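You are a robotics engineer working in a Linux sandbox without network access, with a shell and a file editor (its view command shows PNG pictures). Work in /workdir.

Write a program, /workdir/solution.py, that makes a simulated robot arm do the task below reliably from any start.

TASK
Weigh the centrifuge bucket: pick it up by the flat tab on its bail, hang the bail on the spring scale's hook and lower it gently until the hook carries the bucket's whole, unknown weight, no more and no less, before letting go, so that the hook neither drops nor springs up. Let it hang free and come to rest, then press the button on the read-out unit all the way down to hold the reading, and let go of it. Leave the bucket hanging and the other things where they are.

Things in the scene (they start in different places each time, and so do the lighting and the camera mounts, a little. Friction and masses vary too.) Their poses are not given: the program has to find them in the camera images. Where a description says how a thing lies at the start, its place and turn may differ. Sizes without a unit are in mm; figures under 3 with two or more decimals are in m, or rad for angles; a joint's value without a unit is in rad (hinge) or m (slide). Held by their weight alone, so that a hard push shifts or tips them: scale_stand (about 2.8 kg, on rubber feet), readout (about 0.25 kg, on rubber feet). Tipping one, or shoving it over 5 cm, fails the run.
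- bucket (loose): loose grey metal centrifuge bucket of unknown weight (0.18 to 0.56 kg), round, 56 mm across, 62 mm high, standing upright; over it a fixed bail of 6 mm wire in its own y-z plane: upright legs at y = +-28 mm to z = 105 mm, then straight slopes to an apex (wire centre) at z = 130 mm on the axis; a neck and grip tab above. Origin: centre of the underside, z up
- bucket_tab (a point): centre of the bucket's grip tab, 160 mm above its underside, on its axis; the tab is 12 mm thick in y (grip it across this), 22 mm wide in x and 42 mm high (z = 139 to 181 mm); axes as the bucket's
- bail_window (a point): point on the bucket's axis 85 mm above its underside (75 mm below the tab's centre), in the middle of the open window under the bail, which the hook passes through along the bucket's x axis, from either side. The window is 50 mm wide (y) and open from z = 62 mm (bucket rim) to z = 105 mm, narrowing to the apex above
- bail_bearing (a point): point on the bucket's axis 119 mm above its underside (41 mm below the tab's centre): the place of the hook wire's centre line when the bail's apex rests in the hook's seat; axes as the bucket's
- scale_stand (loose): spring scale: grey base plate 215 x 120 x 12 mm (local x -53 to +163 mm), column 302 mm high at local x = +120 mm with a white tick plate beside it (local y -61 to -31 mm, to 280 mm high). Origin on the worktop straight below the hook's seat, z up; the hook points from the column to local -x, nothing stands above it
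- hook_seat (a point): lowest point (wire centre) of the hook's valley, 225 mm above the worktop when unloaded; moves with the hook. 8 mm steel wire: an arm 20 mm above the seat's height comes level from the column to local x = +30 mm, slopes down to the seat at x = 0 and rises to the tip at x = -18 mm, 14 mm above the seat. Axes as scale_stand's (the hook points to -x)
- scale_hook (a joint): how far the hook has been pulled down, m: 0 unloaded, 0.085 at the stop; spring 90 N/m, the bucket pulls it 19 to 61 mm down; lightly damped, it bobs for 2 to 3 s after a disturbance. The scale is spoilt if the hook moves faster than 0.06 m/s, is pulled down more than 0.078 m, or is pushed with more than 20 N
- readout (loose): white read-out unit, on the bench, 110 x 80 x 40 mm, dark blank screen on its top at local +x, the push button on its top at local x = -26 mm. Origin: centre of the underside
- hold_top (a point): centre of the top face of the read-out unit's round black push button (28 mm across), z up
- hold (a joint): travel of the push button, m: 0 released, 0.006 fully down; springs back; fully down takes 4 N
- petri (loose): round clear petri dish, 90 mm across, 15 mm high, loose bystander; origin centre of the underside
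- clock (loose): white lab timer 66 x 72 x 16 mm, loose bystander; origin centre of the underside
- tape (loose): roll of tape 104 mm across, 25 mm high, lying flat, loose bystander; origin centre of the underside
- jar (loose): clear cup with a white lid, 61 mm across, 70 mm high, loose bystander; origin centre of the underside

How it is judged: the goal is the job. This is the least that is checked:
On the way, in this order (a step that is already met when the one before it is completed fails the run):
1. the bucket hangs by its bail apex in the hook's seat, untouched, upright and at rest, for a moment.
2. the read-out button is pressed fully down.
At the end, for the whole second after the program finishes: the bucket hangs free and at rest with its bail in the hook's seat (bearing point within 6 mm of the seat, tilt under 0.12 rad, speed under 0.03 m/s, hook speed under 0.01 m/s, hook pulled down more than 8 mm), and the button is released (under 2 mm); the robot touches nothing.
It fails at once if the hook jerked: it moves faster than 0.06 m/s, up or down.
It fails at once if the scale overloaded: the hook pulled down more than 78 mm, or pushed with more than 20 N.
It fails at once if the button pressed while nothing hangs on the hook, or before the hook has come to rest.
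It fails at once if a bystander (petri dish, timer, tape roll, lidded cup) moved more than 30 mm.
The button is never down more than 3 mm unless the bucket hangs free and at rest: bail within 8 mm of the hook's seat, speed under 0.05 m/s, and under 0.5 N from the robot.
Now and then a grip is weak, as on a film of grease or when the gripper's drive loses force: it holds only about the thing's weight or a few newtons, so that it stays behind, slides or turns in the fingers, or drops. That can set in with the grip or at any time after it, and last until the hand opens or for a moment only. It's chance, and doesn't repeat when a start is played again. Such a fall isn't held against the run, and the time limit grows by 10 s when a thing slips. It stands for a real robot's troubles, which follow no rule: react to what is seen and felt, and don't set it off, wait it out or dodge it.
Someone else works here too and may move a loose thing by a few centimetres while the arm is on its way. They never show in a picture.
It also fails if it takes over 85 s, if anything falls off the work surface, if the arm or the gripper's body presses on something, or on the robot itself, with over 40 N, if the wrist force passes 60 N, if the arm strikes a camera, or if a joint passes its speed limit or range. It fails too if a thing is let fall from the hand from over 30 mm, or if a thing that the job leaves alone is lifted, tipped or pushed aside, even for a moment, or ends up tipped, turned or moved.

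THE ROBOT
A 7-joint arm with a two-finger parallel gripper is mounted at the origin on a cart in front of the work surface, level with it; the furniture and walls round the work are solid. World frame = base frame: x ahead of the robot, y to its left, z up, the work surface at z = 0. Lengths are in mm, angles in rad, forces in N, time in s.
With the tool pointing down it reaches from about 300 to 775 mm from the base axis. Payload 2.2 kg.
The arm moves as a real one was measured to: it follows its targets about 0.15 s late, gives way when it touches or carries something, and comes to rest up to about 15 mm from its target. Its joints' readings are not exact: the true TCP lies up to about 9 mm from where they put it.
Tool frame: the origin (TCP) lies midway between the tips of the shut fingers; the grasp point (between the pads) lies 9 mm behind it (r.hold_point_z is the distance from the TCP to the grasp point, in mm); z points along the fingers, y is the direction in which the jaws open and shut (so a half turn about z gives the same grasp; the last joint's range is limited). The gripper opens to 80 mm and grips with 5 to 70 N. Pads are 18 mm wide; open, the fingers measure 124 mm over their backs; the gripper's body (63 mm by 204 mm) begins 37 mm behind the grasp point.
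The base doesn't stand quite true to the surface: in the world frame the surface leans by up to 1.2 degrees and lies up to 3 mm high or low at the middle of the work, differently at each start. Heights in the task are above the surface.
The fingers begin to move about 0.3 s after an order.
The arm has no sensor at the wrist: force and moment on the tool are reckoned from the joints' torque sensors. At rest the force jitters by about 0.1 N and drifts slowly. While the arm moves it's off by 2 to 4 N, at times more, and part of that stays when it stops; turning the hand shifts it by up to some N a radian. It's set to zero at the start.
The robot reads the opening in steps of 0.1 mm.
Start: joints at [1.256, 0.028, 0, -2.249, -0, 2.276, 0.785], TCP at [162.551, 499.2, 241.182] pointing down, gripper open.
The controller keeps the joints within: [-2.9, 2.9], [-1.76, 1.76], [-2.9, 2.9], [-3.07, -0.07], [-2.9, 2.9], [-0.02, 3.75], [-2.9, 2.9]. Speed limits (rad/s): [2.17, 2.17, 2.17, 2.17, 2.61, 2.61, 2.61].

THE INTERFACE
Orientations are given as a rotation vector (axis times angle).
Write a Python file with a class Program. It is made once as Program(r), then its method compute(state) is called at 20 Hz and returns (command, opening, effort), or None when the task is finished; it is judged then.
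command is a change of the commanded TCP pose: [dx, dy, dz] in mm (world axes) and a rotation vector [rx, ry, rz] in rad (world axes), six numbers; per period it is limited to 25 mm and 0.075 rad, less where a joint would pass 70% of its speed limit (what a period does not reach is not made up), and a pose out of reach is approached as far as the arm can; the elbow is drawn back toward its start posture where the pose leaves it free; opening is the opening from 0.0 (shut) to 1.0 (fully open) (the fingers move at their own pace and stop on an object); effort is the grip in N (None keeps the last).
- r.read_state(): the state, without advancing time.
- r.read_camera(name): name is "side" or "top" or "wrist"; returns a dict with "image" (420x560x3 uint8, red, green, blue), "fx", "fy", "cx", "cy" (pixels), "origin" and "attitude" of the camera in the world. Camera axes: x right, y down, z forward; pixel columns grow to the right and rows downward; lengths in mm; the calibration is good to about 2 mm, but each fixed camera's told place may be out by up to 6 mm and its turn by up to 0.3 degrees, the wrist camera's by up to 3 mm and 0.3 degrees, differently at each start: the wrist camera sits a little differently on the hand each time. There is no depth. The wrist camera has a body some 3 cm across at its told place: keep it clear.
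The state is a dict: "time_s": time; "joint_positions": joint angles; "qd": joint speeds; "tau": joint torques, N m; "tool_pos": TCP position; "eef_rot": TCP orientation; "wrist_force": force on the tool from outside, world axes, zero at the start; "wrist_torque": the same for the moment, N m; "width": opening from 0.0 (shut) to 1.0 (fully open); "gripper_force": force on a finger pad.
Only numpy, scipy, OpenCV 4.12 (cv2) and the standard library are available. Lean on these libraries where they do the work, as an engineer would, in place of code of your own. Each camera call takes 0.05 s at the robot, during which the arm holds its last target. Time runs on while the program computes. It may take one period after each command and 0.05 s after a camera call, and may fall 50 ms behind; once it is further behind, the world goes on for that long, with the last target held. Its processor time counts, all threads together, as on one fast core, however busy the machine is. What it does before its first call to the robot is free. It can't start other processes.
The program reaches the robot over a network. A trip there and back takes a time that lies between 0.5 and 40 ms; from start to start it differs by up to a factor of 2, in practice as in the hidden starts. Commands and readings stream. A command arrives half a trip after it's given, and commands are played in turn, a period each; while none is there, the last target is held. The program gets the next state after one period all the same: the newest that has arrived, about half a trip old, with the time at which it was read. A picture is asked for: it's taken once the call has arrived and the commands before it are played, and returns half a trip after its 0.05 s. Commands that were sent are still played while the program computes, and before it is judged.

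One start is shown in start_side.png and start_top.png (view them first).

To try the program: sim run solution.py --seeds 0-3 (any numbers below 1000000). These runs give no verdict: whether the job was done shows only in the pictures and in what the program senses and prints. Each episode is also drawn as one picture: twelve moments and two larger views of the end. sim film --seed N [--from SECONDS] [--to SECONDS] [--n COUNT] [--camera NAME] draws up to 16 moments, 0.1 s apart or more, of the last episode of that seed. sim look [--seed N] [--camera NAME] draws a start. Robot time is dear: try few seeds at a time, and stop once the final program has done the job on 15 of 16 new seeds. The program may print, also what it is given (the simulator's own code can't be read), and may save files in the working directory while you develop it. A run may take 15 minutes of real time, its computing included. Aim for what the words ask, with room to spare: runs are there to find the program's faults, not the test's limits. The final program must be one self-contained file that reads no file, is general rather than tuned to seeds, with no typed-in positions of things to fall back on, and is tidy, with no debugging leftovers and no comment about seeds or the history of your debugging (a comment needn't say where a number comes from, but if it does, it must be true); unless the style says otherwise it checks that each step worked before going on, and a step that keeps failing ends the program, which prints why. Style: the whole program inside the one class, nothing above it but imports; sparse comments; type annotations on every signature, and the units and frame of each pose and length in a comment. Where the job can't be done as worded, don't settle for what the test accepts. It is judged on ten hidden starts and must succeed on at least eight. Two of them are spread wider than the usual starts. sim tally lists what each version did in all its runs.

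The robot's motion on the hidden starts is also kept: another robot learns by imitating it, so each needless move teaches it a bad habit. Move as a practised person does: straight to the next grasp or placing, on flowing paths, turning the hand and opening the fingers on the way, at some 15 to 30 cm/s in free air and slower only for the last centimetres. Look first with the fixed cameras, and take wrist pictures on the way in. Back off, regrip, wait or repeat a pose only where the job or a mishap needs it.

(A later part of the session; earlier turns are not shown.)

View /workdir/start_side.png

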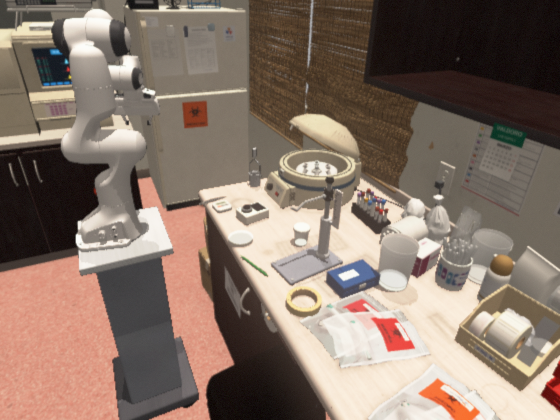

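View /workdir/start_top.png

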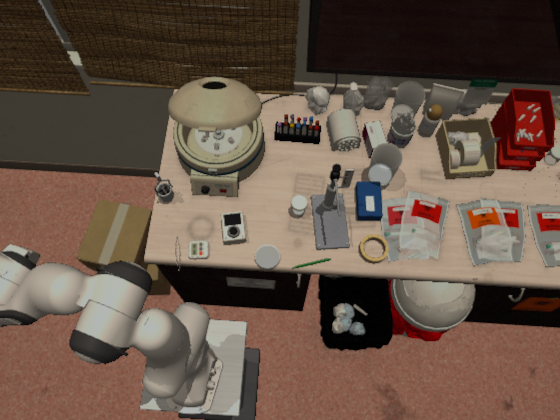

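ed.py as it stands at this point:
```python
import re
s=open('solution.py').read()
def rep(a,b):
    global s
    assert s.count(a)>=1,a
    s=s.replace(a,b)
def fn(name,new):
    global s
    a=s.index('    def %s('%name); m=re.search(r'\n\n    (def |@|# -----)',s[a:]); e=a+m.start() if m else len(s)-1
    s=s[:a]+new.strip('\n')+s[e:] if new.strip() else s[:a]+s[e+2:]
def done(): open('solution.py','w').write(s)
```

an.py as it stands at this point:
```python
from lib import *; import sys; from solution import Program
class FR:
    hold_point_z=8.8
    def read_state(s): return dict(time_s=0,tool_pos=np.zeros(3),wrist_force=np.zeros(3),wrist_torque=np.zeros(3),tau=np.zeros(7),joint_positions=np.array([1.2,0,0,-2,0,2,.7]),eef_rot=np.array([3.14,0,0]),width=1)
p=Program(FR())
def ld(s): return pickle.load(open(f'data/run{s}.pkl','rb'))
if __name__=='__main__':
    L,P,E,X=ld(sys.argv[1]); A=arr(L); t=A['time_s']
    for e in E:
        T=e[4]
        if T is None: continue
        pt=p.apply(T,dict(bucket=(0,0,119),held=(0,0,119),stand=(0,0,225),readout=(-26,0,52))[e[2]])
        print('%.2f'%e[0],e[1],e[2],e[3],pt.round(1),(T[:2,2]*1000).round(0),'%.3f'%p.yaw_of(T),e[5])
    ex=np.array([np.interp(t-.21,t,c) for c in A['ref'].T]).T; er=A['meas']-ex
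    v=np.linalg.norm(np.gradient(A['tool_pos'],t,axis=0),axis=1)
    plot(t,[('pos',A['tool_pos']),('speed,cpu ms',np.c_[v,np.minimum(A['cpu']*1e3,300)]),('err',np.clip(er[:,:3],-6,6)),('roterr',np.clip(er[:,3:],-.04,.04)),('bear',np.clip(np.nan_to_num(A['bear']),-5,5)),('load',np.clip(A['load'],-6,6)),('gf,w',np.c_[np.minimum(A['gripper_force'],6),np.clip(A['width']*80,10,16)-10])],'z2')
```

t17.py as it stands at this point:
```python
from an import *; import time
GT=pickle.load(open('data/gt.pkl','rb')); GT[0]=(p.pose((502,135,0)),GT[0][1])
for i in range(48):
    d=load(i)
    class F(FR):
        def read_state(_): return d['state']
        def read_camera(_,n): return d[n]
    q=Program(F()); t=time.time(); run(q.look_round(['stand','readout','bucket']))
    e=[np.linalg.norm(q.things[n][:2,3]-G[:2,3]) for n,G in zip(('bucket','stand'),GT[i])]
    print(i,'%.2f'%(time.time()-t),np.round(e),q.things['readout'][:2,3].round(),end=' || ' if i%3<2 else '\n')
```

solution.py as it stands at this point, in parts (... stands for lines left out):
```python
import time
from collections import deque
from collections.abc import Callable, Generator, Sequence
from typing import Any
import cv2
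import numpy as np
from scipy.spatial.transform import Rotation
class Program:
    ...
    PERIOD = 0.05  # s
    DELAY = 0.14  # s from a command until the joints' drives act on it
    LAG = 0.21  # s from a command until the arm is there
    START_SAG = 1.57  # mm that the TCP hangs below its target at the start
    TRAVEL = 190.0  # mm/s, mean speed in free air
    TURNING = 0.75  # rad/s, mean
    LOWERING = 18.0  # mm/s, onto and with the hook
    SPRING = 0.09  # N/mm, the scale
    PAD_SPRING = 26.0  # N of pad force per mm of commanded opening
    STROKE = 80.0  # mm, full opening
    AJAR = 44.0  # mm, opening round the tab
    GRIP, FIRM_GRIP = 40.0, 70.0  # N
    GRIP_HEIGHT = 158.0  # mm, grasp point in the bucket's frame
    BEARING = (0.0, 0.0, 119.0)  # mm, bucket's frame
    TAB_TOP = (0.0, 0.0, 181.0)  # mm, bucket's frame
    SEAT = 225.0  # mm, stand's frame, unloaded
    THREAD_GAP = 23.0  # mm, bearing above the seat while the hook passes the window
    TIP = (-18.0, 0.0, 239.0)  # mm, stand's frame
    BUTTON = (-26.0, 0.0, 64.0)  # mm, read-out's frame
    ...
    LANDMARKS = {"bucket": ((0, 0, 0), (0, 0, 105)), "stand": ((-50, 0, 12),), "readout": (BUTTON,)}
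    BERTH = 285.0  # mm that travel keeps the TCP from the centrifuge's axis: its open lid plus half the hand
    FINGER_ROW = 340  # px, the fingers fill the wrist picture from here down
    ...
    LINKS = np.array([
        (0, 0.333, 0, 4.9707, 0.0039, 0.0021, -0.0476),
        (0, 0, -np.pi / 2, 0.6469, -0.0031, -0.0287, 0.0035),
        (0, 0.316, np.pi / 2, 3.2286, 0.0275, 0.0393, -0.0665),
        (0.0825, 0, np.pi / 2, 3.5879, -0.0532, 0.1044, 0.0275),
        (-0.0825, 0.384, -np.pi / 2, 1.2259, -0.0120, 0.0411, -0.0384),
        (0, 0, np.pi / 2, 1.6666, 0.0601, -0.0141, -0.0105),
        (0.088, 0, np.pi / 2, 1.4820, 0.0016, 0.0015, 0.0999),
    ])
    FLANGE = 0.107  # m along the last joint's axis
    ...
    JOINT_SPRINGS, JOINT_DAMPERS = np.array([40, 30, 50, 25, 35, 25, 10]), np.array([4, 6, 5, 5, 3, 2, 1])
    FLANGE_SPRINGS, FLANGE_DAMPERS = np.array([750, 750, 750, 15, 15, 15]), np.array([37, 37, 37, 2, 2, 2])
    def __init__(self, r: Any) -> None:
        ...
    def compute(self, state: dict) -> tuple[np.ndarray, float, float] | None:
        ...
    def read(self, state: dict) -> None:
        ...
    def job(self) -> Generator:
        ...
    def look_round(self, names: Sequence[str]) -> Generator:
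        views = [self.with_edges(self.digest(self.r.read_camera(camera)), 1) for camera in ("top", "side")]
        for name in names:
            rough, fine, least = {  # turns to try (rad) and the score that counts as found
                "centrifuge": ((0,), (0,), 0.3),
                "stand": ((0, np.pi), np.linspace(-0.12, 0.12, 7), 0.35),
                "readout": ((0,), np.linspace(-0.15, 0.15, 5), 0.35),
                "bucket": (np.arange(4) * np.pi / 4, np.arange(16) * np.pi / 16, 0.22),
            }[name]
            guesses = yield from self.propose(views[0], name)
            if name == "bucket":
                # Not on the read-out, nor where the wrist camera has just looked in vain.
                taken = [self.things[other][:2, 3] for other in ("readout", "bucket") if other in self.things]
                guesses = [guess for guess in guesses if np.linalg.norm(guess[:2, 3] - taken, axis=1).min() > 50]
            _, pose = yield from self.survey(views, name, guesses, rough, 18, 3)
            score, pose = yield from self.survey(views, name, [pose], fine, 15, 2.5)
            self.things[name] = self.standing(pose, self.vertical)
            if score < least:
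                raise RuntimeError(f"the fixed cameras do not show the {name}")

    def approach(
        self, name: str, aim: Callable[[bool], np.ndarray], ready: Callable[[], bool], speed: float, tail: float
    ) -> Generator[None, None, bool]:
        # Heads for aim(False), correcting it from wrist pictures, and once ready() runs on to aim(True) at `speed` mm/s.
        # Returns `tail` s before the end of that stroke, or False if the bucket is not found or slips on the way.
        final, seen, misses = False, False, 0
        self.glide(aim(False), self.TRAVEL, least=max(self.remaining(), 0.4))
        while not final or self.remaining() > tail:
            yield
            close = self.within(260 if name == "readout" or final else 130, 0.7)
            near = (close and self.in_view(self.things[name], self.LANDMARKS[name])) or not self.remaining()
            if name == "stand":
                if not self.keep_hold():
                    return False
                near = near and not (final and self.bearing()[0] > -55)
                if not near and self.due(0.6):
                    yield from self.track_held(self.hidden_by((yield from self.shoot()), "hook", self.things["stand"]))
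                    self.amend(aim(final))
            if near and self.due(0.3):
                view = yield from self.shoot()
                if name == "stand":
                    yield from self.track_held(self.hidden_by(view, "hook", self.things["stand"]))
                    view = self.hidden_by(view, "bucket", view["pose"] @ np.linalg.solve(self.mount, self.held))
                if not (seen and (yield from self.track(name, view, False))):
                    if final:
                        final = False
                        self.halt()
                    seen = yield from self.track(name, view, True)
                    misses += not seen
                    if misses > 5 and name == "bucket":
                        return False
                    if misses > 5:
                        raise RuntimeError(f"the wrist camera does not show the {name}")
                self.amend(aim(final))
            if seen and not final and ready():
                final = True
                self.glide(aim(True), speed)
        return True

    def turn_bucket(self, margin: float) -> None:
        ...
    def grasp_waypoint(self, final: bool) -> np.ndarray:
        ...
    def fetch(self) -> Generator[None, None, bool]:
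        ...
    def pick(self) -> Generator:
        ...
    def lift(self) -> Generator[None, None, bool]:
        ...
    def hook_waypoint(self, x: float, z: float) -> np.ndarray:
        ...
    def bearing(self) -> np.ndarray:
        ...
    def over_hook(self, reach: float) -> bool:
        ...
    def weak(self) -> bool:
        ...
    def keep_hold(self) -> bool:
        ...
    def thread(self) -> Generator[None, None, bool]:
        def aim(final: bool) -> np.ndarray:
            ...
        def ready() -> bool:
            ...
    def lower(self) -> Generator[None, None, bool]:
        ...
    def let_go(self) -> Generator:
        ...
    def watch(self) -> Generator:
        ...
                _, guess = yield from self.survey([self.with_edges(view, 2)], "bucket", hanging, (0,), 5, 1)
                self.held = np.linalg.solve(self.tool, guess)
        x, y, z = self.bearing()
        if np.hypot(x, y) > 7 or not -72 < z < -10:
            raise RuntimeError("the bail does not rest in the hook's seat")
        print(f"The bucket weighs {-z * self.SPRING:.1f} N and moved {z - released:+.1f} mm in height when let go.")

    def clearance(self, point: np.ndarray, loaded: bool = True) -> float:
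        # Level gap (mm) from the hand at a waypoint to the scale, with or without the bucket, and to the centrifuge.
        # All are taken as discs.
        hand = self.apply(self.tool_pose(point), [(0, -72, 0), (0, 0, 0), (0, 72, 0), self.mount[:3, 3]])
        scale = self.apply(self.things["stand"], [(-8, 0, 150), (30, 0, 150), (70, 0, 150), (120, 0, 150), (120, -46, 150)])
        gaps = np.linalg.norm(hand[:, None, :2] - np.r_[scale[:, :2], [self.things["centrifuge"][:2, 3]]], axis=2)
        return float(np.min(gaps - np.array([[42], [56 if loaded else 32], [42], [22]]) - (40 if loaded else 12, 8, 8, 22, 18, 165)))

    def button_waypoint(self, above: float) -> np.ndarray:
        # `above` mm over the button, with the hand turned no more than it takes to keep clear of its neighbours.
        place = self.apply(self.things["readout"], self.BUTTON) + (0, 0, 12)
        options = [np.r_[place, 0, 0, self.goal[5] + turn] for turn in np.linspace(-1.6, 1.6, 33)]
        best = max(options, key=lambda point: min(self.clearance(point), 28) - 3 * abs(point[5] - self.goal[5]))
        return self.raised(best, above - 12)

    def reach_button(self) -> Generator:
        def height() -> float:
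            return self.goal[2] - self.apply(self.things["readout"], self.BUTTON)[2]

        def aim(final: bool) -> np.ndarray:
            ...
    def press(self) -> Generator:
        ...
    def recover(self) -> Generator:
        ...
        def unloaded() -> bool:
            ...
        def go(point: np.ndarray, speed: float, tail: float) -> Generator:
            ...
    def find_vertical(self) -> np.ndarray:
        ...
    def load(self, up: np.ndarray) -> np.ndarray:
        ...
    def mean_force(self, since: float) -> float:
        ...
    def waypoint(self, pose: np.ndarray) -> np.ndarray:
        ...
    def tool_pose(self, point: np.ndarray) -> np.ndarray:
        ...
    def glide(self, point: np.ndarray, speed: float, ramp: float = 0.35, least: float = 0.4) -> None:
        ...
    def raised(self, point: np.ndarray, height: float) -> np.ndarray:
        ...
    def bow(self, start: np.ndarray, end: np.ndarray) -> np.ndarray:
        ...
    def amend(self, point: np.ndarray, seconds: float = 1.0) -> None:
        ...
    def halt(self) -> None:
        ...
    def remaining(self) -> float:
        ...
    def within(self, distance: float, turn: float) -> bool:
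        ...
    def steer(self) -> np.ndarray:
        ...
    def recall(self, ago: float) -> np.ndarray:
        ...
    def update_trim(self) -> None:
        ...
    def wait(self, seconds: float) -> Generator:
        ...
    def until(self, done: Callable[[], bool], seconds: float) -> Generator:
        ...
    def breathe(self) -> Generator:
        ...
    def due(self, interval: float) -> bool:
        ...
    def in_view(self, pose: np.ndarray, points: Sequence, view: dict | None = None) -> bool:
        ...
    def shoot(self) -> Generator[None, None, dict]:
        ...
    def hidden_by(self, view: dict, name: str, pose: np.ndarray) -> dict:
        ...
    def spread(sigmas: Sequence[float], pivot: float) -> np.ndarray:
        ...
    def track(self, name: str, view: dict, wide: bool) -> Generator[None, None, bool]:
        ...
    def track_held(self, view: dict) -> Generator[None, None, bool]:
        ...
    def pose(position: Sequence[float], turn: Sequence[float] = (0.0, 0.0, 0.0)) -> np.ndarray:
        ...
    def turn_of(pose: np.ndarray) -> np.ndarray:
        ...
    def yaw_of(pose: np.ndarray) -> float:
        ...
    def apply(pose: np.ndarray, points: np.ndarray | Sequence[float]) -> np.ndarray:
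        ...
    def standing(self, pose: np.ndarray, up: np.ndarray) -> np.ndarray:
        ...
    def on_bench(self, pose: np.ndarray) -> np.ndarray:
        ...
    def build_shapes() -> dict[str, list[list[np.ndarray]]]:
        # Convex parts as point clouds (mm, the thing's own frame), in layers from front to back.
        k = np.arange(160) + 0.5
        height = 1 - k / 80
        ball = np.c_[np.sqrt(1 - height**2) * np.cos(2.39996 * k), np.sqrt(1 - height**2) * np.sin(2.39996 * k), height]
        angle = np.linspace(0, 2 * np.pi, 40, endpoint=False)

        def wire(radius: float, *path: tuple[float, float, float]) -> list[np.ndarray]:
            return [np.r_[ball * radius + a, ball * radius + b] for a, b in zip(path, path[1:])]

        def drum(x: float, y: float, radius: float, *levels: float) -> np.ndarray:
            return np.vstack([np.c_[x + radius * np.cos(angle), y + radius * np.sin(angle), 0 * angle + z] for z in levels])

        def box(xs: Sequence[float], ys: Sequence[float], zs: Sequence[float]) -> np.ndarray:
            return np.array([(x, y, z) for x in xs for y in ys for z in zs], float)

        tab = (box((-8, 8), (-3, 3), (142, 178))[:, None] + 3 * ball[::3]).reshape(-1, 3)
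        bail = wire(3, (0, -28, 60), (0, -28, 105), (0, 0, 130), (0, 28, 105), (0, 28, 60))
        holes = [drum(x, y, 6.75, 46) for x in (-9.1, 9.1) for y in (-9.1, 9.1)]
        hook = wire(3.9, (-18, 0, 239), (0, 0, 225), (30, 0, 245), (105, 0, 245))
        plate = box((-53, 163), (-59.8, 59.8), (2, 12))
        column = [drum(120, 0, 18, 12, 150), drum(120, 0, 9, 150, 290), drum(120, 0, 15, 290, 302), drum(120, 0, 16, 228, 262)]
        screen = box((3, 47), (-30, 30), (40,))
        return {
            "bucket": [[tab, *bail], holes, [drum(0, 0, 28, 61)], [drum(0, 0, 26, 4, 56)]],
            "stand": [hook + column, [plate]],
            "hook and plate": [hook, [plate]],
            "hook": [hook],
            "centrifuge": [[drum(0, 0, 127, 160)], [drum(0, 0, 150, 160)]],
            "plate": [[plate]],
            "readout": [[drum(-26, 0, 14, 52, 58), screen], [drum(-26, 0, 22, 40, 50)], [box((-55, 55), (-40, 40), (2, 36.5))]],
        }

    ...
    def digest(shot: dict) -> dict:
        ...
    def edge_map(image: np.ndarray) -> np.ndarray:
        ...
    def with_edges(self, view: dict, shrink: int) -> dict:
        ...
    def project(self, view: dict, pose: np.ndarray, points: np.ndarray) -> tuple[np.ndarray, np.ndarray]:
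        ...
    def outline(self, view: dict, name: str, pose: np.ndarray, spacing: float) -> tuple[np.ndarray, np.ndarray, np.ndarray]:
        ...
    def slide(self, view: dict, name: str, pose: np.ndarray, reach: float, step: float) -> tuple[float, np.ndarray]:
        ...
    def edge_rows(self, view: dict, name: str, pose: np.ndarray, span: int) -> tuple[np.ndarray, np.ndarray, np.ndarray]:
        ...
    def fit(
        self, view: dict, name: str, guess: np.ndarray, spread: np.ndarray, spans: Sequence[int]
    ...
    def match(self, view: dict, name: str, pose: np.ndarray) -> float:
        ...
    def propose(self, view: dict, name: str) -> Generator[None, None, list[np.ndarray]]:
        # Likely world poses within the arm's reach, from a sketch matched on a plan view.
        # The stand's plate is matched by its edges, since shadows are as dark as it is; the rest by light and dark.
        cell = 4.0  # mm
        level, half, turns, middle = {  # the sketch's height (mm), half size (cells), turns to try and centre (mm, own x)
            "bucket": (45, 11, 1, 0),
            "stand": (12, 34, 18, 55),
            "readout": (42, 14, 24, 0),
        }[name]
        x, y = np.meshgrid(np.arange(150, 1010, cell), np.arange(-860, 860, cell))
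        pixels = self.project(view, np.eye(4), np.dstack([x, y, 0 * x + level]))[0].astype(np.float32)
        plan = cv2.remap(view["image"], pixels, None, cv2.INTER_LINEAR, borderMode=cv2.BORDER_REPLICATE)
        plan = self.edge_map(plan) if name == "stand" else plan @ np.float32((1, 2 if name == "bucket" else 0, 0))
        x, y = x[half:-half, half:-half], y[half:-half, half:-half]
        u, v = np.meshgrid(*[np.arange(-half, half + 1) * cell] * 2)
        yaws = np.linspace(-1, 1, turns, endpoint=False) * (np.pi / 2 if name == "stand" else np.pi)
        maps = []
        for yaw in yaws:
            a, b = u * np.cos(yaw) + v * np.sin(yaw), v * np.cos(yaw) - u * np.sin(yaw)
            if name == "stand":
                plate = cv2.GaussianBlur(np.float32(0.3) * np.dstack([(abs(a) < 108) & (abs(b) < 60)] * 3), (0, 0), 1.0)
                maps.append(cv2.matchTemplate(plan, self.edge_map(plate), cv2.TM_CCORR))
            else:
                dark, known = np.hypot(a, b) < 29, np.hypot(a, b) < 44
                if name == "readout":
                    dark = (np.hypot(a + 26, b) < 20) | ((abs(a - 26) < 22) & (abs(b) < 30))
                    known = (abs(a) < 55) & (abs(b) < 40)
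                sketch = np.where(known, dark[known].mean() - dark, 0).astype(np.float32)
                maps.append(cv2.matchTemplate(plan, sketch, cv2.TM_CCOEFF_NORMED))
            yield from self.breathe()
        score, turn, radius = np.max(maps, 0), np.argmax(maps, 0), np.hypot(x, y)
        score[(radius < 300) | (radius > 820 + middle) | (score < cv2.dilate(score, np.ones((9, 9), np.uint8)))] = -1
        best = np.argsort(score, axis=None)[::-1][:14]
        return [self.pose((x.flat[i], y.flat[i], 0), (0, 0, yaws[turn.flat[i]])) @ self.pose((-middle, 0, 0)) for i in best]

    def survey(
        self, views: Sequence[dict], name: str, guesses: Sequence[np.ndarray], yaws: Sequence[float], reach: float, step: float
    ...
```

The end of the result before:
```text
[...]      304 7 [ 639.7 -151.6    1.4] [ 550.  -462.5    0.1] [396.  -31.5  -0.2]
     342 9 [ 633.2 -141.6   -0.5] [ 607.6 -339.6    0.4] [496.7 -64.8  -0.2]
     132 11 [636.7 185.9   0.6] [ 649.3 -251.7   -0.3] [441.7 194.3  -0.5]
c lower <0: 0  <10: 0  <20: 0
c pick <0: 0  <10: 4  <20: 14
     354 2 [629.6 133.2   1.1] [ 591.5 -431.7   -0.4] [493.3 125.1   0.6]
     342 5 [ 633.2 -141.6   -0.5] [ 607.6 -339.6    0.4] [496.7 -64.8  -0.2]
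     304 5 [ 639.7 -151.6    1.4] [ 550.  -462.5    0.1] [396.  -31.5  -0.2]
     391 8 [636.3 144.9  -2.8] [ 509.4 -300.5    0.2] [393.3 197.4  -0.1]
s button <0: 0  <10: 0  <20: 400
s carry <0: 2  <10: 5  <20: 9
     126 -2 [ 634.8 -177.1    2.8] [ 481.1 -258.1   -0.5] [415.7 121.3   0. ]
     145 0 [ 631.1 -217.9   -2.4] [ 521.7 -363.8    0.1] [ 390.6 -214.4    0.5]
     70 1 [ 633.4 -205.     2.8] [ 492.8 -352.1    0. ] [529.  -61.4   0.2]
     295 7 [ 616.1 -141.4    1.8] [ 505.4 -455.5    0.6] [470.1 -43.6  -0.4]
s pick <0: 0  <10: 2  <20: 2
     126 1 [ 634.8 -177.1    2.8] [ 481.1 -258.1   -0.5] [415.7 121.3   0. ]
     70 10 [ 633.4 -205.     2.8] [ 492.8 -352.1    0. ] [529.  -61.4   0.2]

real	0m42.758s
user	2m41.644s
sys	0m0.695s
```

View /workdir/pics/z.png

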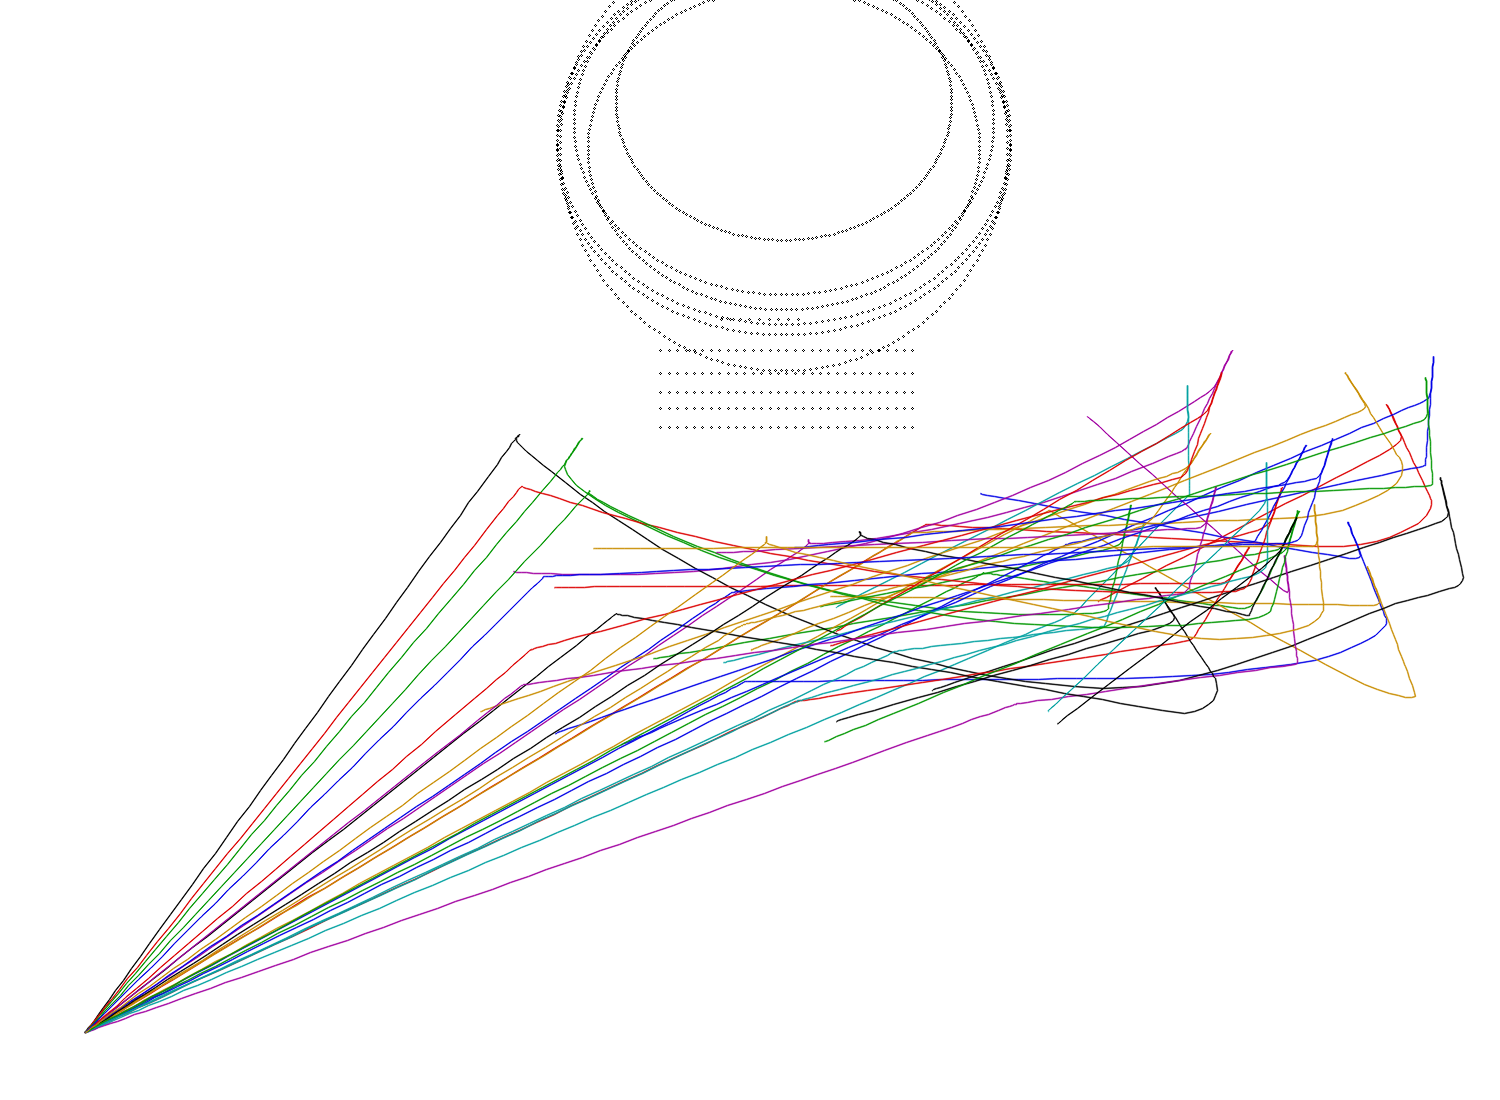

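```bash
cd /workdir && cat > e6.py <<'E'
from ed import *
fn('clearance','''
    def clearance(self, point: np.ndarray, loaded: bool = True) -> float:
        # Level gap (mm) from the hand at a waypoint to the scale, with or without the bucket, and to the centrifuge.
        def discs(pose: np.ndarray, *rows: Sequence[float]) -> np.ndarray:
            # rows: centre (mm, in the frame `pose`) and radius (mm); returns world x, y and radius
            return np.array([(*self.apply(pose, row[:3])[:2], row[3]) for row in rows])

        hand = discs(self.tool_pose(point), (0, -72, 0, 42), (0, 0, 0, 56 if loaded else 32), (0, 72, 0, 42), (*self.mount[:3, 3], 22))
        others = np.r_[
            discs(self.things["stand"], (-8, 0, 150, 40 if loaded else 12), (30, 0, 150, 8), (70, 0, 150, 8)),
            discs(self.things["stand"], (120, 0, 150, 22), (120, -46, 150, 18)),
            discs(self.things["centrifuge"], (0, 0, 0, 162), (-140, -60, 0, 42), (-140, 60, 0, 42)),
        ]
        return float(np.min(np.linalg.norm(hand[:, None, :2] - others[:, :2], axis=2) - hand[:, 2:] - others[:, 2]))
''')
rep('''        # The stand's plate is matched by its edges, since shadows are as dark as it is; the rest by light and dark.
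''','''        # The large things are matched by their edges, which shadows mimic less; the small ones by light and dark.
''')
rep('''            "bucket": (45, 11, 1, 0),
''','''            "centrifuge": (160, 42, 1, 0),
            "bucket": (45, 11, 1, 0),
''')
rep('''        plan = self.edge_map(plan) if name == "stand" else''','''        by_edges = name in ("stand", "centrifuge")
        plan = self.edge_map(plan) if by_edges else''')
rep('''            if name == "stand":
                plate = cv2.GaussianBlur(np.float32(0.3) * np.dstack([(abs(a) < 108) & (abs(b) < 60)] * 3), (0, 0), 1.0)
                maps.append(cv2.matchTemplate(plan, self.edge_map(plate), cv2.TM_CCORR))
''','''            if by_edges:
                area = (abs(a) < 108) & (abs(b) < 60) if name == "stand" else abs(np.hypot(a, b) - 140) < 14
                sketch = self.edge_map(cv2.GaussianBlur(np.float32(0.3) * np.dstack([area] * 3), (0, 0), 1.0))
                maps.append(cv2.matchTemplate(plan, sketch, cv2.TM_CCORR))
''')
rep('''        yaws = np.linspace(-1, 1, turns, endpoint=False) * (np.pi / 2 if name == "stand" else np.pi)
''','''        yaws = (np.arange(turns) - turns // 2) / turns * (np.pi if name == "stand" else 2 * np.pi)
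''')
rep("np.arange(150, 1010, cell)","np.arange(150, 1050, cell)")
rep("(radius > 820 + middle)","(radius > (875 if by_edges else 820))")
done()
E
python3 e6.py; cat > t22.py <<'E'
from an import *
import time
for i in range(48):
    d=load(i); V=[p.with_edges(p.digest(d[c]),1) for c in ('top','side')]; t=time.time()
    G=run(p.propose(V[0],'centrifuge')); dd=np.array([np.linalg.norm(g[:2,3]-(795,0)) for g in G])
    a,T=run(p.survey(V,'centrifuge',[g for g,x in zip(G,dd) if x<30] or [G[0]],(0,),18,3)); b=run(p.survey(V,'centrifuge',[g for g,x in zip(G,dd) if x>=30],(0,),18,3))[0]
    print(i,dd.argmin(),T[:2,3].round(),'%.2f/%.2f %.2fs'%(a,b,time.time()-t),end=' | ' if i%4<3 else '\n')
save(np.hstack([draw(p,d['top'],[('centrifuge',T)],(140,70,160,160),5),draw(p,d['side'],[('centrifuge',T)],(210,90,160,160),5)]))
E
python3 t22.py
```

View /workdir/pics/z.png

```text
0 0 [783. -17.] 0.50/0.19 0.08s | 1 0 [774.  -3.] 0.48/0.22 0.06s | 2 0 [786. -14.] 0.50/0.25 0.08s | 3 0 [774. -15.] 0.53/0.27 0.08s
4 1 [770. -14.] 0.56/0.31 0.08s | 5 0 [775. -21.] 0.51/0.33 0.08s | 6 0 [779. -13.] 0.54/0.51 0.08s | 7 0 [782. -10.] 0.52/0.24 0.05s
8 0 [772.   1.] 0.54/0.24 0.08s | 9 0 [780.   5.] 0.53/0.23 0.09s | 10 0 [779. -13.] 0.55/0.50 0.05s | 11 0 [762. -11.] 0.45/0.45 0.05s
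12 0 [772.   6.] 0.55/0.25 0.05s | 13 0 [780.   2.] 0.46/0.20 0.05s | 14 0 [767.  13.] 0.53/0.23 0.04s | 15 0 [771. -22.] 0.57/0.25 0.04s
16 0 [768.  -2.] 0.56/0.32 0.05s | 17 0 [771. -13.] 0.55/0.25 0.05s | 18 0 [774.  -6.] 0.51/0.31 0.04s | 19 0 [778.  -5.] 0.54/0.24 0.05s
20 1 [771. -15.] 0.54/0.28 0.05s | 21 0 [787. -20.] 0.50/0.20 0.05s | 22 0 [779. -17.] 0.58/0.29 0.06s | 23 0 [778. -16.] 0.56/0.25 0.05s
24 0 [767. -15.] 0.58/0.28 0.05s | 25 2 [814.   0.] 0.45/0.50 0.04s | 26 1 [767.  -7.] 0.46/0.23 0.04s | 27 0 [775.   1.] 0.48/0.24 0.05s
28 0 [774.  -2.] 0.54/0.27 0.05s | 29 0 [766.  -3.] 0.50/0.27 0.08s | 30 0 [762. -11.] 0.52/0.52 0.08s | 31 0 [786. -25.] 0.56/0.22 0.08s
32 0 [778.  -1.] 0.50/0.26 0.08s | 33 0 [778. -11.] 0.51/0.24 0.07s | 34 0 [774. -18.] 0.56/0.56 0.08s | 35 0 [775. -10.] 0.53/0.23 0.08s
36 0 [770. -11.] 0.51/0.25 0.08s | 37 0 [781.  -3.] 0.53/0.38 0.08s | 38 0 [778.  -6.] 0.58/0.28 0.08s | 39 0 [779. -18.] 0.50/0.28 0.07s
40 0 [766. -22.] 0.48/0.48 0.08s | 41 0 [767.   9.] 0.53/0.28 0.08s | 42 0 [779. -18.] 0.54/0.32 0.08s | 43 0 [775.  -5.] 0.54/0.24 0.08s
44 0 [772.   6.] 0.47/0.36 0.07s | 45 0 [783. -15.] 0.53/0.39 0.07s | 46 0 [771.   1.] 0.54/0.32 0.07s | 47 0 [782.  -6.] 0.51/0.22 0.08s
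```

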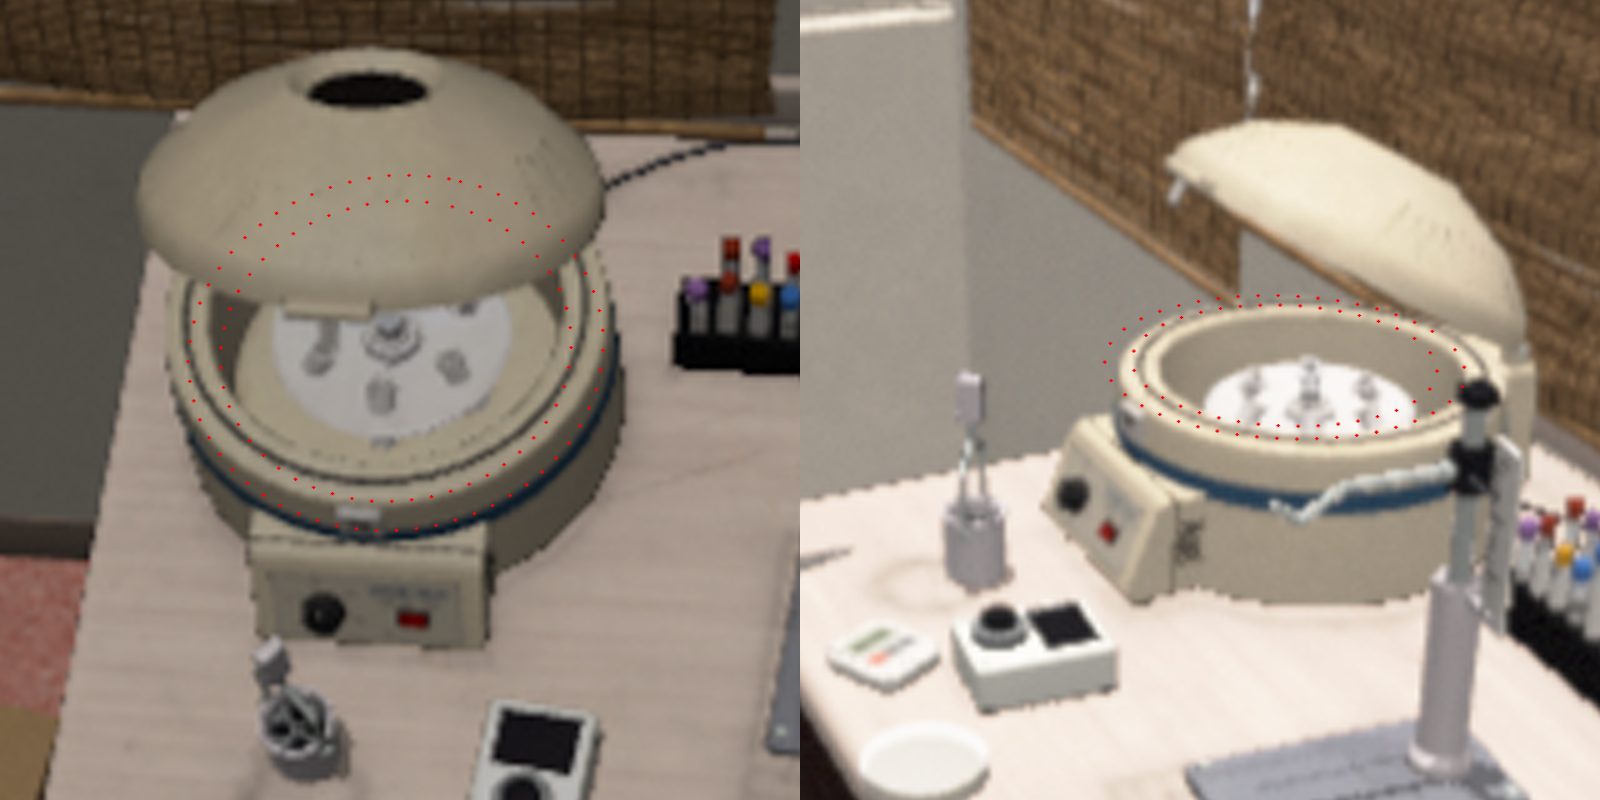

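```bash
cd /workdir && cat > t23.py <<'E'
from an import *
a=np.linspace(0,2*np.pi,40,endpoint=False)
dr=lambda r,*zs:np.vstack([np.c_[r*np.cos(a),r*np.sin(a),0*a+z] for z in zs])
Vs=[[p.with_edges(p.digest(load(i)[c]),1) for c in ('top','side')] for i in (1,13,25,47)]
for nm,rs,zs in (('ring',range(110,162,3),range(145,176,5)),('band',range(150,166,3),range(100,145,4))):
    print(nm,list(zs))
    for r in rs:
        row=[]
        for z in zs:
            p.shapes['c']=[[dr(r,z)]]
            row.append(np.mean([max(np.mean([p.slide(v,'c',p.pose((x,y,0)),1.5,1.5)[0] for v in V]) for x in range(780,811,3) for y in range(-24,13,3)) for V in Vs[::3]]))
        print(r,np.round(row,2))
E
time python3 t23.py
```

```text
ring [145, 150, 155, 160, 165, 170, 175]
110 [0.36 0.39 0.38 0.33 0.32 0.3  0.27]
113 [0.4  0.41 0.4  0.36 0.33 0.31 0.27]
116 [0.43 0.43 0.42 0.39 0.34 0.31 0.27]
119 [0.46 0.48 0.46 0.42 0.36 0.31 0.28]
122 [0.49 0.5  0.5  0.44 0.4  0.33 0.28]
125 [0.5  0.5  0.5  0.48 0.43 0.36 0.28]
128 [0.51 0.53 0.52 0.5  0.47 0.38 0.29]
131 [0.53 0.54 0.53 0.53 0.49 0.39 0.29]
134 [0.54 0.54 0.52 0.53 0.5  0.4  0.28]
137 [0.56 0.55 0.54 0.52 0.49 0.39 0.29]
140 [0.56 0.56 0.56 0.54 0.5  0.39 0.3 ]
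143 [0.57 0.57 0.56 0.55 0.49 0.4  0.31]
146 [0.57 0.57 0.56 0.53 0.48 0.43 0.33]
149 [0.57 0.55 0.53 0.5  0.47 0.42 0.35]
152 [0.55 0.53 0.51 0.49 0.44 0.41 0.37]
155 [0.56 0.54 0.5  0.47 0.43 0.4  0.38]
158 [0.56 0.53 0.5  0.45 0.42 0.41 0.38]
161 [0.55 0.53 0.48 0.45 0.43 0.41 0.38]
band [100, 104, 108, 112, 116, 120, 124, 128, 132, 136, 140, 144]
150 [0.39 0.4  0.4  0.41 0.41 0.43 0.48 0.52 0.54 0.55 0.56 0.57]
153 [0.39 0.39 0.4  0.41 0.41 0.42 0.48 0.52 0.54 0.55 0.56 0.56]
156 [0.38 0.39 0.4  0.4  0.41 0.42 0.46 0.51 0.55 0.56 0.57 0.56]
159 [0.38 0.39 0.41 0.42 0.43 0.44 0.47 0.48 0.53 0.57 0.57 0.56]
162 [0.37 0.4  0.42 0.45 0.47 0.47 0.47 0.47 0.52 0.55 0.55 0.54]
165 [0.37 0.4  0.42 0.47 0.49 0.49 0.49 0.47 0.51 0.52 0.52 0.52]

real	1m0.563s
user	1m0.935s
sys	0m0.150s
```

```bash
cd /workdir && cat > e7.py <<'E'
from ed import *
rep('''[[drum(0, 0, 127, 160)], [drum(0, 0, 150, 160)]],''','''[[drum(0, 0, 120, 152)], [drum(0, 0, 139, 153)], [drum(0, 0, 158, 112, 140)], [console]],''')
rep('''        screen = box((3, 47)''','''        console = np.r_[box((-200,), (-88, 88), (8, 28)), box((-162,), (-88, 88), (8, 110))]
        screen = box((3, 47)''')
rep('"centrifuge": (160, 42, 1, 0)','"centrifuge": (140, 44, 1, 0)')
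rep("abs(np.hypot(a, b) - 140) < 14","abs(np.hypot(a, b) - 150) < 12")
done()
E
python3 e7.py; python3 t22.py
```

View /workdir/pics/z.png

```text
0 0 [799.  -2.] 0.45/0.17 0.11s | 1 0 [787.   6.] 0.47/0.14 0.11s | 2 0 [800.  -1.] 0.47/0.14 0.11s | 3 0 [790.  -6.] 0.49/0.15 0.11s
4 0 [787.  -2.] 0.50/0.14 0.11s | 5 0 [791.  -6.] 0.46/0.32 0.11s | 6 0 [795.   1.] 0.46/0.14 0.10s | 7 0 [799.   2.] 0.49/0.15 0.11s
8 0 [794.  -2.] 0.53/0.14 0.07s | 9 0 [800.   2.] 0.48/0.17 0.06s | 10 0 [795.   2.] 0.48/0.15 0.07s | 11 0 [779.  -2.] 0.43/0.13 0.12s
12 0 [794.   2.] 0.49/0.14 0.12s | 13 0 [800.  -1.] 0.44/0.20 0.11s | 14 0 [790.  10.] 0.48/0.25 0.11s | 15 0 [791.   2.] 0.49/0.29 0.11s
16 0 [791.  -3.] 0.51/0.14 0.11s | 17 0 [788.   2.] 0.49/0.15 0.12s | 18 0 [791.   6.] 0.49/0.14 0.11s | 19 0 [795.   9.] 0.49/0.15 0.07s
20 0 [791.  -8.] 0.47/0.26 0.09s | 21 0 [803.   9.] 0.49/0.17 0.09s | 22 0 [792.  -2.] 0.49/0.19 0.10s | 23 0 [795.  -6.] 0.47/0.16 0.10s
24 0 [787.  10.] 0.51/0.18 0.10s | 25 0 [783.  -2.] 0.45/0.15 0.06s | 26 0 [783.   2.] 0.44/0.13 0.06s | 27 0 [795.  -2.] 0.44/0.17 0.06s
28 0 [791.  10.] 0.48/0.13 0.06s | 29 0 [782.   6.] 0.46/0.15 0.07s | 30 0 [779.  -2.] 0.48/0.29 0.11s | 31 0 [803.   5.] 0.47/0.20 0.12s
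32 0 [798.  14.] 0.48/0.16 0.11s | 33 0 [795.  -2.] 0.48/0.15 0.11s | 34 0 [788.  -9.] 0.49/0.16 0.12s | 35 0 [792.   2.] 0.49/0.16 0.11s
36 0 [787.  -2.] 0.47/0.23 0.11s | 37 0 [795.   3.] 0.51/0.18 0.11s | 38 0 [795.   6.] 0.51/0.17 0.10s | 39 0 [796.  -2.] 0.47/0.18 0.10s
40 0 [780. -10.] 0.46/0.16 0.10s | 41 0 [783.   6.] 0.47/0.14 0.10s | 42 0 [796.  -6.] 0.46/0.15 0.10s | 43 0 [792.   7.] 0.48/0.17 0.10s
44 0 [795.   3.] 0.44/0.15 0.09s | 45 0 [800.  -6.] 0.44/0.13 0.10s | 46 0 [791.  -2.] 0.48/0.16 0.09s | 47 0 [798.   6.] 0.49/0.16 0.09s
```

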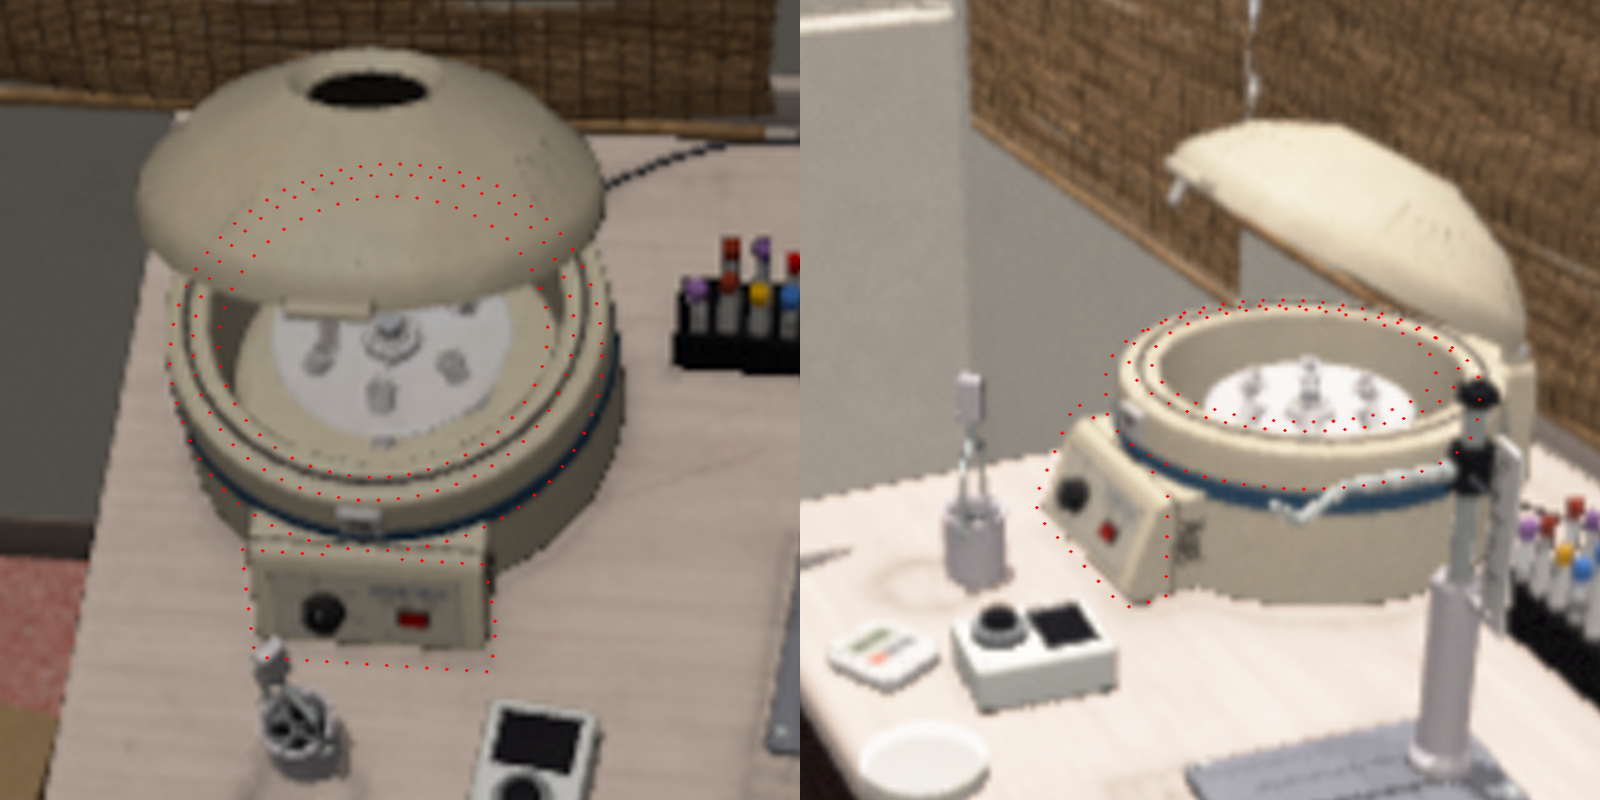

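```bash
cd /workdir && cat > e8.py <<'E'
from ed import *
rep("box((-200,), (-88, 88), (8, 28)), box((-162,), (-88, 88), (8, 110))","box((-188,), (-84, 84), (10, 24)), box((-158,), (-84, 84), (10, 102))")
rep('''        hand = discs(self.tool_pose(point), (0, -72, 0, 42), (0, 0, 0, 56 if loaded else 32), (0, 72, 0, 42), (*self.mount[:3, 3], 22))
''','''        camera = (*self.mount[:3, 3], 22)
        hand = discs(self.tool_pose(point), (0, -72, 0, 42), (0, 0, 0, 56 if loaded else 32), (0, 72, 0, 42), camera)
''')
rep("(0,), (0,), 0.3)","(0,), (0,), 0.25)")
done()
E
python3 e8.py; python3 t22.py | head -4; sed -i "s/\['stand','readout','bucket'\]/['centrifuge','stand','readout','bucket']/" t17.py; python3 t17.py; python3 kin.py 400
```

```bash
cd /workdir && sim run solution.py --seeds 207
```

```text
0 0 [799.   1.] 0.47/0.16 0.11s | 1 0 [787.   9.] 0.49/0.14 0.10s | 2 0 [803.   2.] 0.47/0.14 0.10s | 3 0 [790.  -6.] 0.51/0.14 0.10s
4 0 [787.  -2.] 0.51/0.15 0.10s | 5 0 [791.  -3.] 0.46/0.33 0.11s | 6 0 [795.   1.] 0.48/0.15 0.10s | 7 0 [799.   5.] 0.51/0.17 0.11s
8 0 [794.  -2.] 0.54/0.13 0.10s | 9 0 [800.   2.] 0.50/0.19 0.09s | 10 0 [795.   2.] 0.48/0.14 0.10s | 11 0 [779.   1.] 0.46/0.14 0.10s
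12 0 [794.   5.] 0.51/0.14 0.10s | 13 0 [800.   2.] 0.44/0.22 0.11s | 14 0 [790.  13.] 0.50/0.26 0.12s | 15 0 [791.   5.] 0.51/0.30 0.11s
0 1.26 [2. 1.] [ 548. -120.] || 1 1.13 [1. 3.] [496. -36.] || 2 1.13 [2. 4.] [510. -80.]
3 1.04 [1. 2.] [ 517. -147.] || 4 1.30 [0. 4.] [ 594. -176.] || 5 1.35 [2. 2.] [554. 136.]
6 1.19 [2. 3.] [538. 156.] || 7 1.23 [1. 5.] [ 547. -148.] || 8 1.33 [2. 3.] [542. 162.]
9 1.42 [2. 2.] [508. 153.] || 10 1.34 [2. 2.] [ 550. -224.] || 11 1.21 [0. 3.] [ 501. -172.]
12 1.06 [2. 3.] [ 474. -108.] || 13 1.08 [3. 3.] [529.  32.] || 14 1.24 [1. 4.] [556. 174.]
15 1.20 [1. 4.] [494.  72.] || 16 1.22 [2. 4.] [ 520. -240.] || 17 1.12 [2. 2.] [494.   8.]
18 1.22 [4. 3.] [557. 152.] || 19 1.16 [1. 1.] [498. 124.] || 20 1.23 [2. 2.] [513.   3.]
21 1.25 [1. 2.] [ 630. -160.] || 22 1.23 [2. 4.] [466.  24.] || 23 1.19 [1. 1.] [ 574. -176.]
24 1.09 [2. 1.] [454.  -4.] || 25 1.16 [1. 2.] [494. -56.] || 26 1.23 [1. 3.] [521. 173.]
27 1.38 [1. 3.] [606. 152.] || 28 1.29 [2. 2.] [ 474. -100.] || 29 1.20 [2. 2.] [ 509. -148.]
30 0.93 [1. 0.] [490.  48.] || 31 1.06 [2. 5.] [ 542. -145.] || 32 1.01 [2. 1.] [522.  50.]
33 1.05 [4. 2.] [526. -64.] || 34 1.04 [2. 4.] [502.  60.] || 35 0.99 [2. 3.] [498.  24.]
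36 1.07 [1. 2.] [ 482. -151.] || 37 1.05 [2. 0.] [ 530. -193.] || 38 1.19 [0. 2.] [499.  61.]
39 1.17 [2. 1.] [ 550. -169.] || 40 0.94 [2. 1.] [505. 136.] || 41 0.72 [1. 4.] [496.  72.]
42 0.72 [2. 1.] [462.   8.] || 43 0.67 [1. 1.] [ 502. -132.] || 44 0.68 [1. 4.] [ 528. -128.]
45 0.73 [2. 2.] [510.  96.] || 46 0.70 [0. 3.] [ 554. -130.] || 47 0.99 [2. 3.] [ 506. -124.]
c button <0: 3  <10: 5  <20: 10
     101 -7 [ 537.8 -103.4   -0.9] [ 649.8 -389.1    0.3] [620.7 143.8   0.8]
     131 -3 [ 427.3 -194.8    0.5] [ 596.4 -334.7    0. ] [636.4 153.8   0.2]
     207 -2 [524.4 -29.   -1.9] [ 492.2 -368.1   -0. ] [ 623.5 -169.2   -0.7]
     298 7 [ 626.4 -151.7   -2.8] [ 577.2 -408.6   -0.3] [631.4 180.9   0.6]
c carry <0: 0  <10: 3  <20: 13
     354 2 [629.6 133.2   1.1] [ 591.5 -431.7   -0.4] [493.3 125.1   0.6]
     304 7 [ 639.7 -151.6    1.4] [ 550.  -462.5    0.1] [396.  -31.5  -0.2]
     342 9 [ 633.2 -141.6   -0.5] [ 607.6 -339.6    0.4] [496.7 -64.8  -0.2]
     132 11 [636.7 185.9   0.6] [ 649.3 -251.7   -0.3] [441.7 194.3  -0.5]
c lower <0: 0  <10: 0  <20: 0
c pick <0: 0  <10: 4  <20: 14
     354 2 [629.6 133.2   1.1] [ 591.5 -431.7   -0.4] [493.3 125.1   0.6]
     342 5 [ 633.2 -141.6   -0.5] [ 607.6 -339.6    0.4] [496.7 -64.8  -0.2]
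     304 5 [ 639.7 -151.6    1.4] [ 550.  -462.5    0.1] [396.  -31.5  -0.2]
     391 8 [636.3 144.9  -2.8] [ 509.4 -300.5    0.2] [393.3 197.4  -0.1]
s button <0: 0  <10: 0  <20: 400
s carry <0: 2  <10: 5  <20: 9
     126 -2 [ 634.8 -177.1    2.8] [ 481.1 -258.1   -0.5] [415.7 121.3   0. ]
     145 0 [ 631.1 -217.9   -2.4] [ 521.7 -363.8    0.1] [ 390.6 -214.4    0.5]
     70 1 [ 633.4 -205.     2.8] [ 492.8 -352.1    0. ] [529.  -61.4   0.2]
     295 7 [ 616.1 -141.4    1.8] [ 505.4 -455.5    0.6] [470.1 -43.6  -0.4]
s pick <0: 0  <10: 2  <20: 2
     126 1 [ 634.8 -177.1    2.8] [ 481.1 -258.1   -0.5] [415.7 121.3   0. ]
     70 10 [ 633.4 -205.     2.8] [ 492.8 -352.1    0. ] [529.  -61.4   0.2]
```

```text
seed 207: ran (27.03 s, 0.56 s of it while the program computed)
  peaks (forces smoothed over 0.04 s; joint_speed as a share of its limit): {'wrist_N': 14.98, 'joint_speed': 0.45}; upsets: ['bucket was moved 16 mm at 2.8 s']
  printed:
    The bucket weighs 5.3 N and moved -4.1 mm in height when let go.
    The reading is held.
seed 207 drawn, picture: /workdir/pics/film_92_207.png
1 run
```

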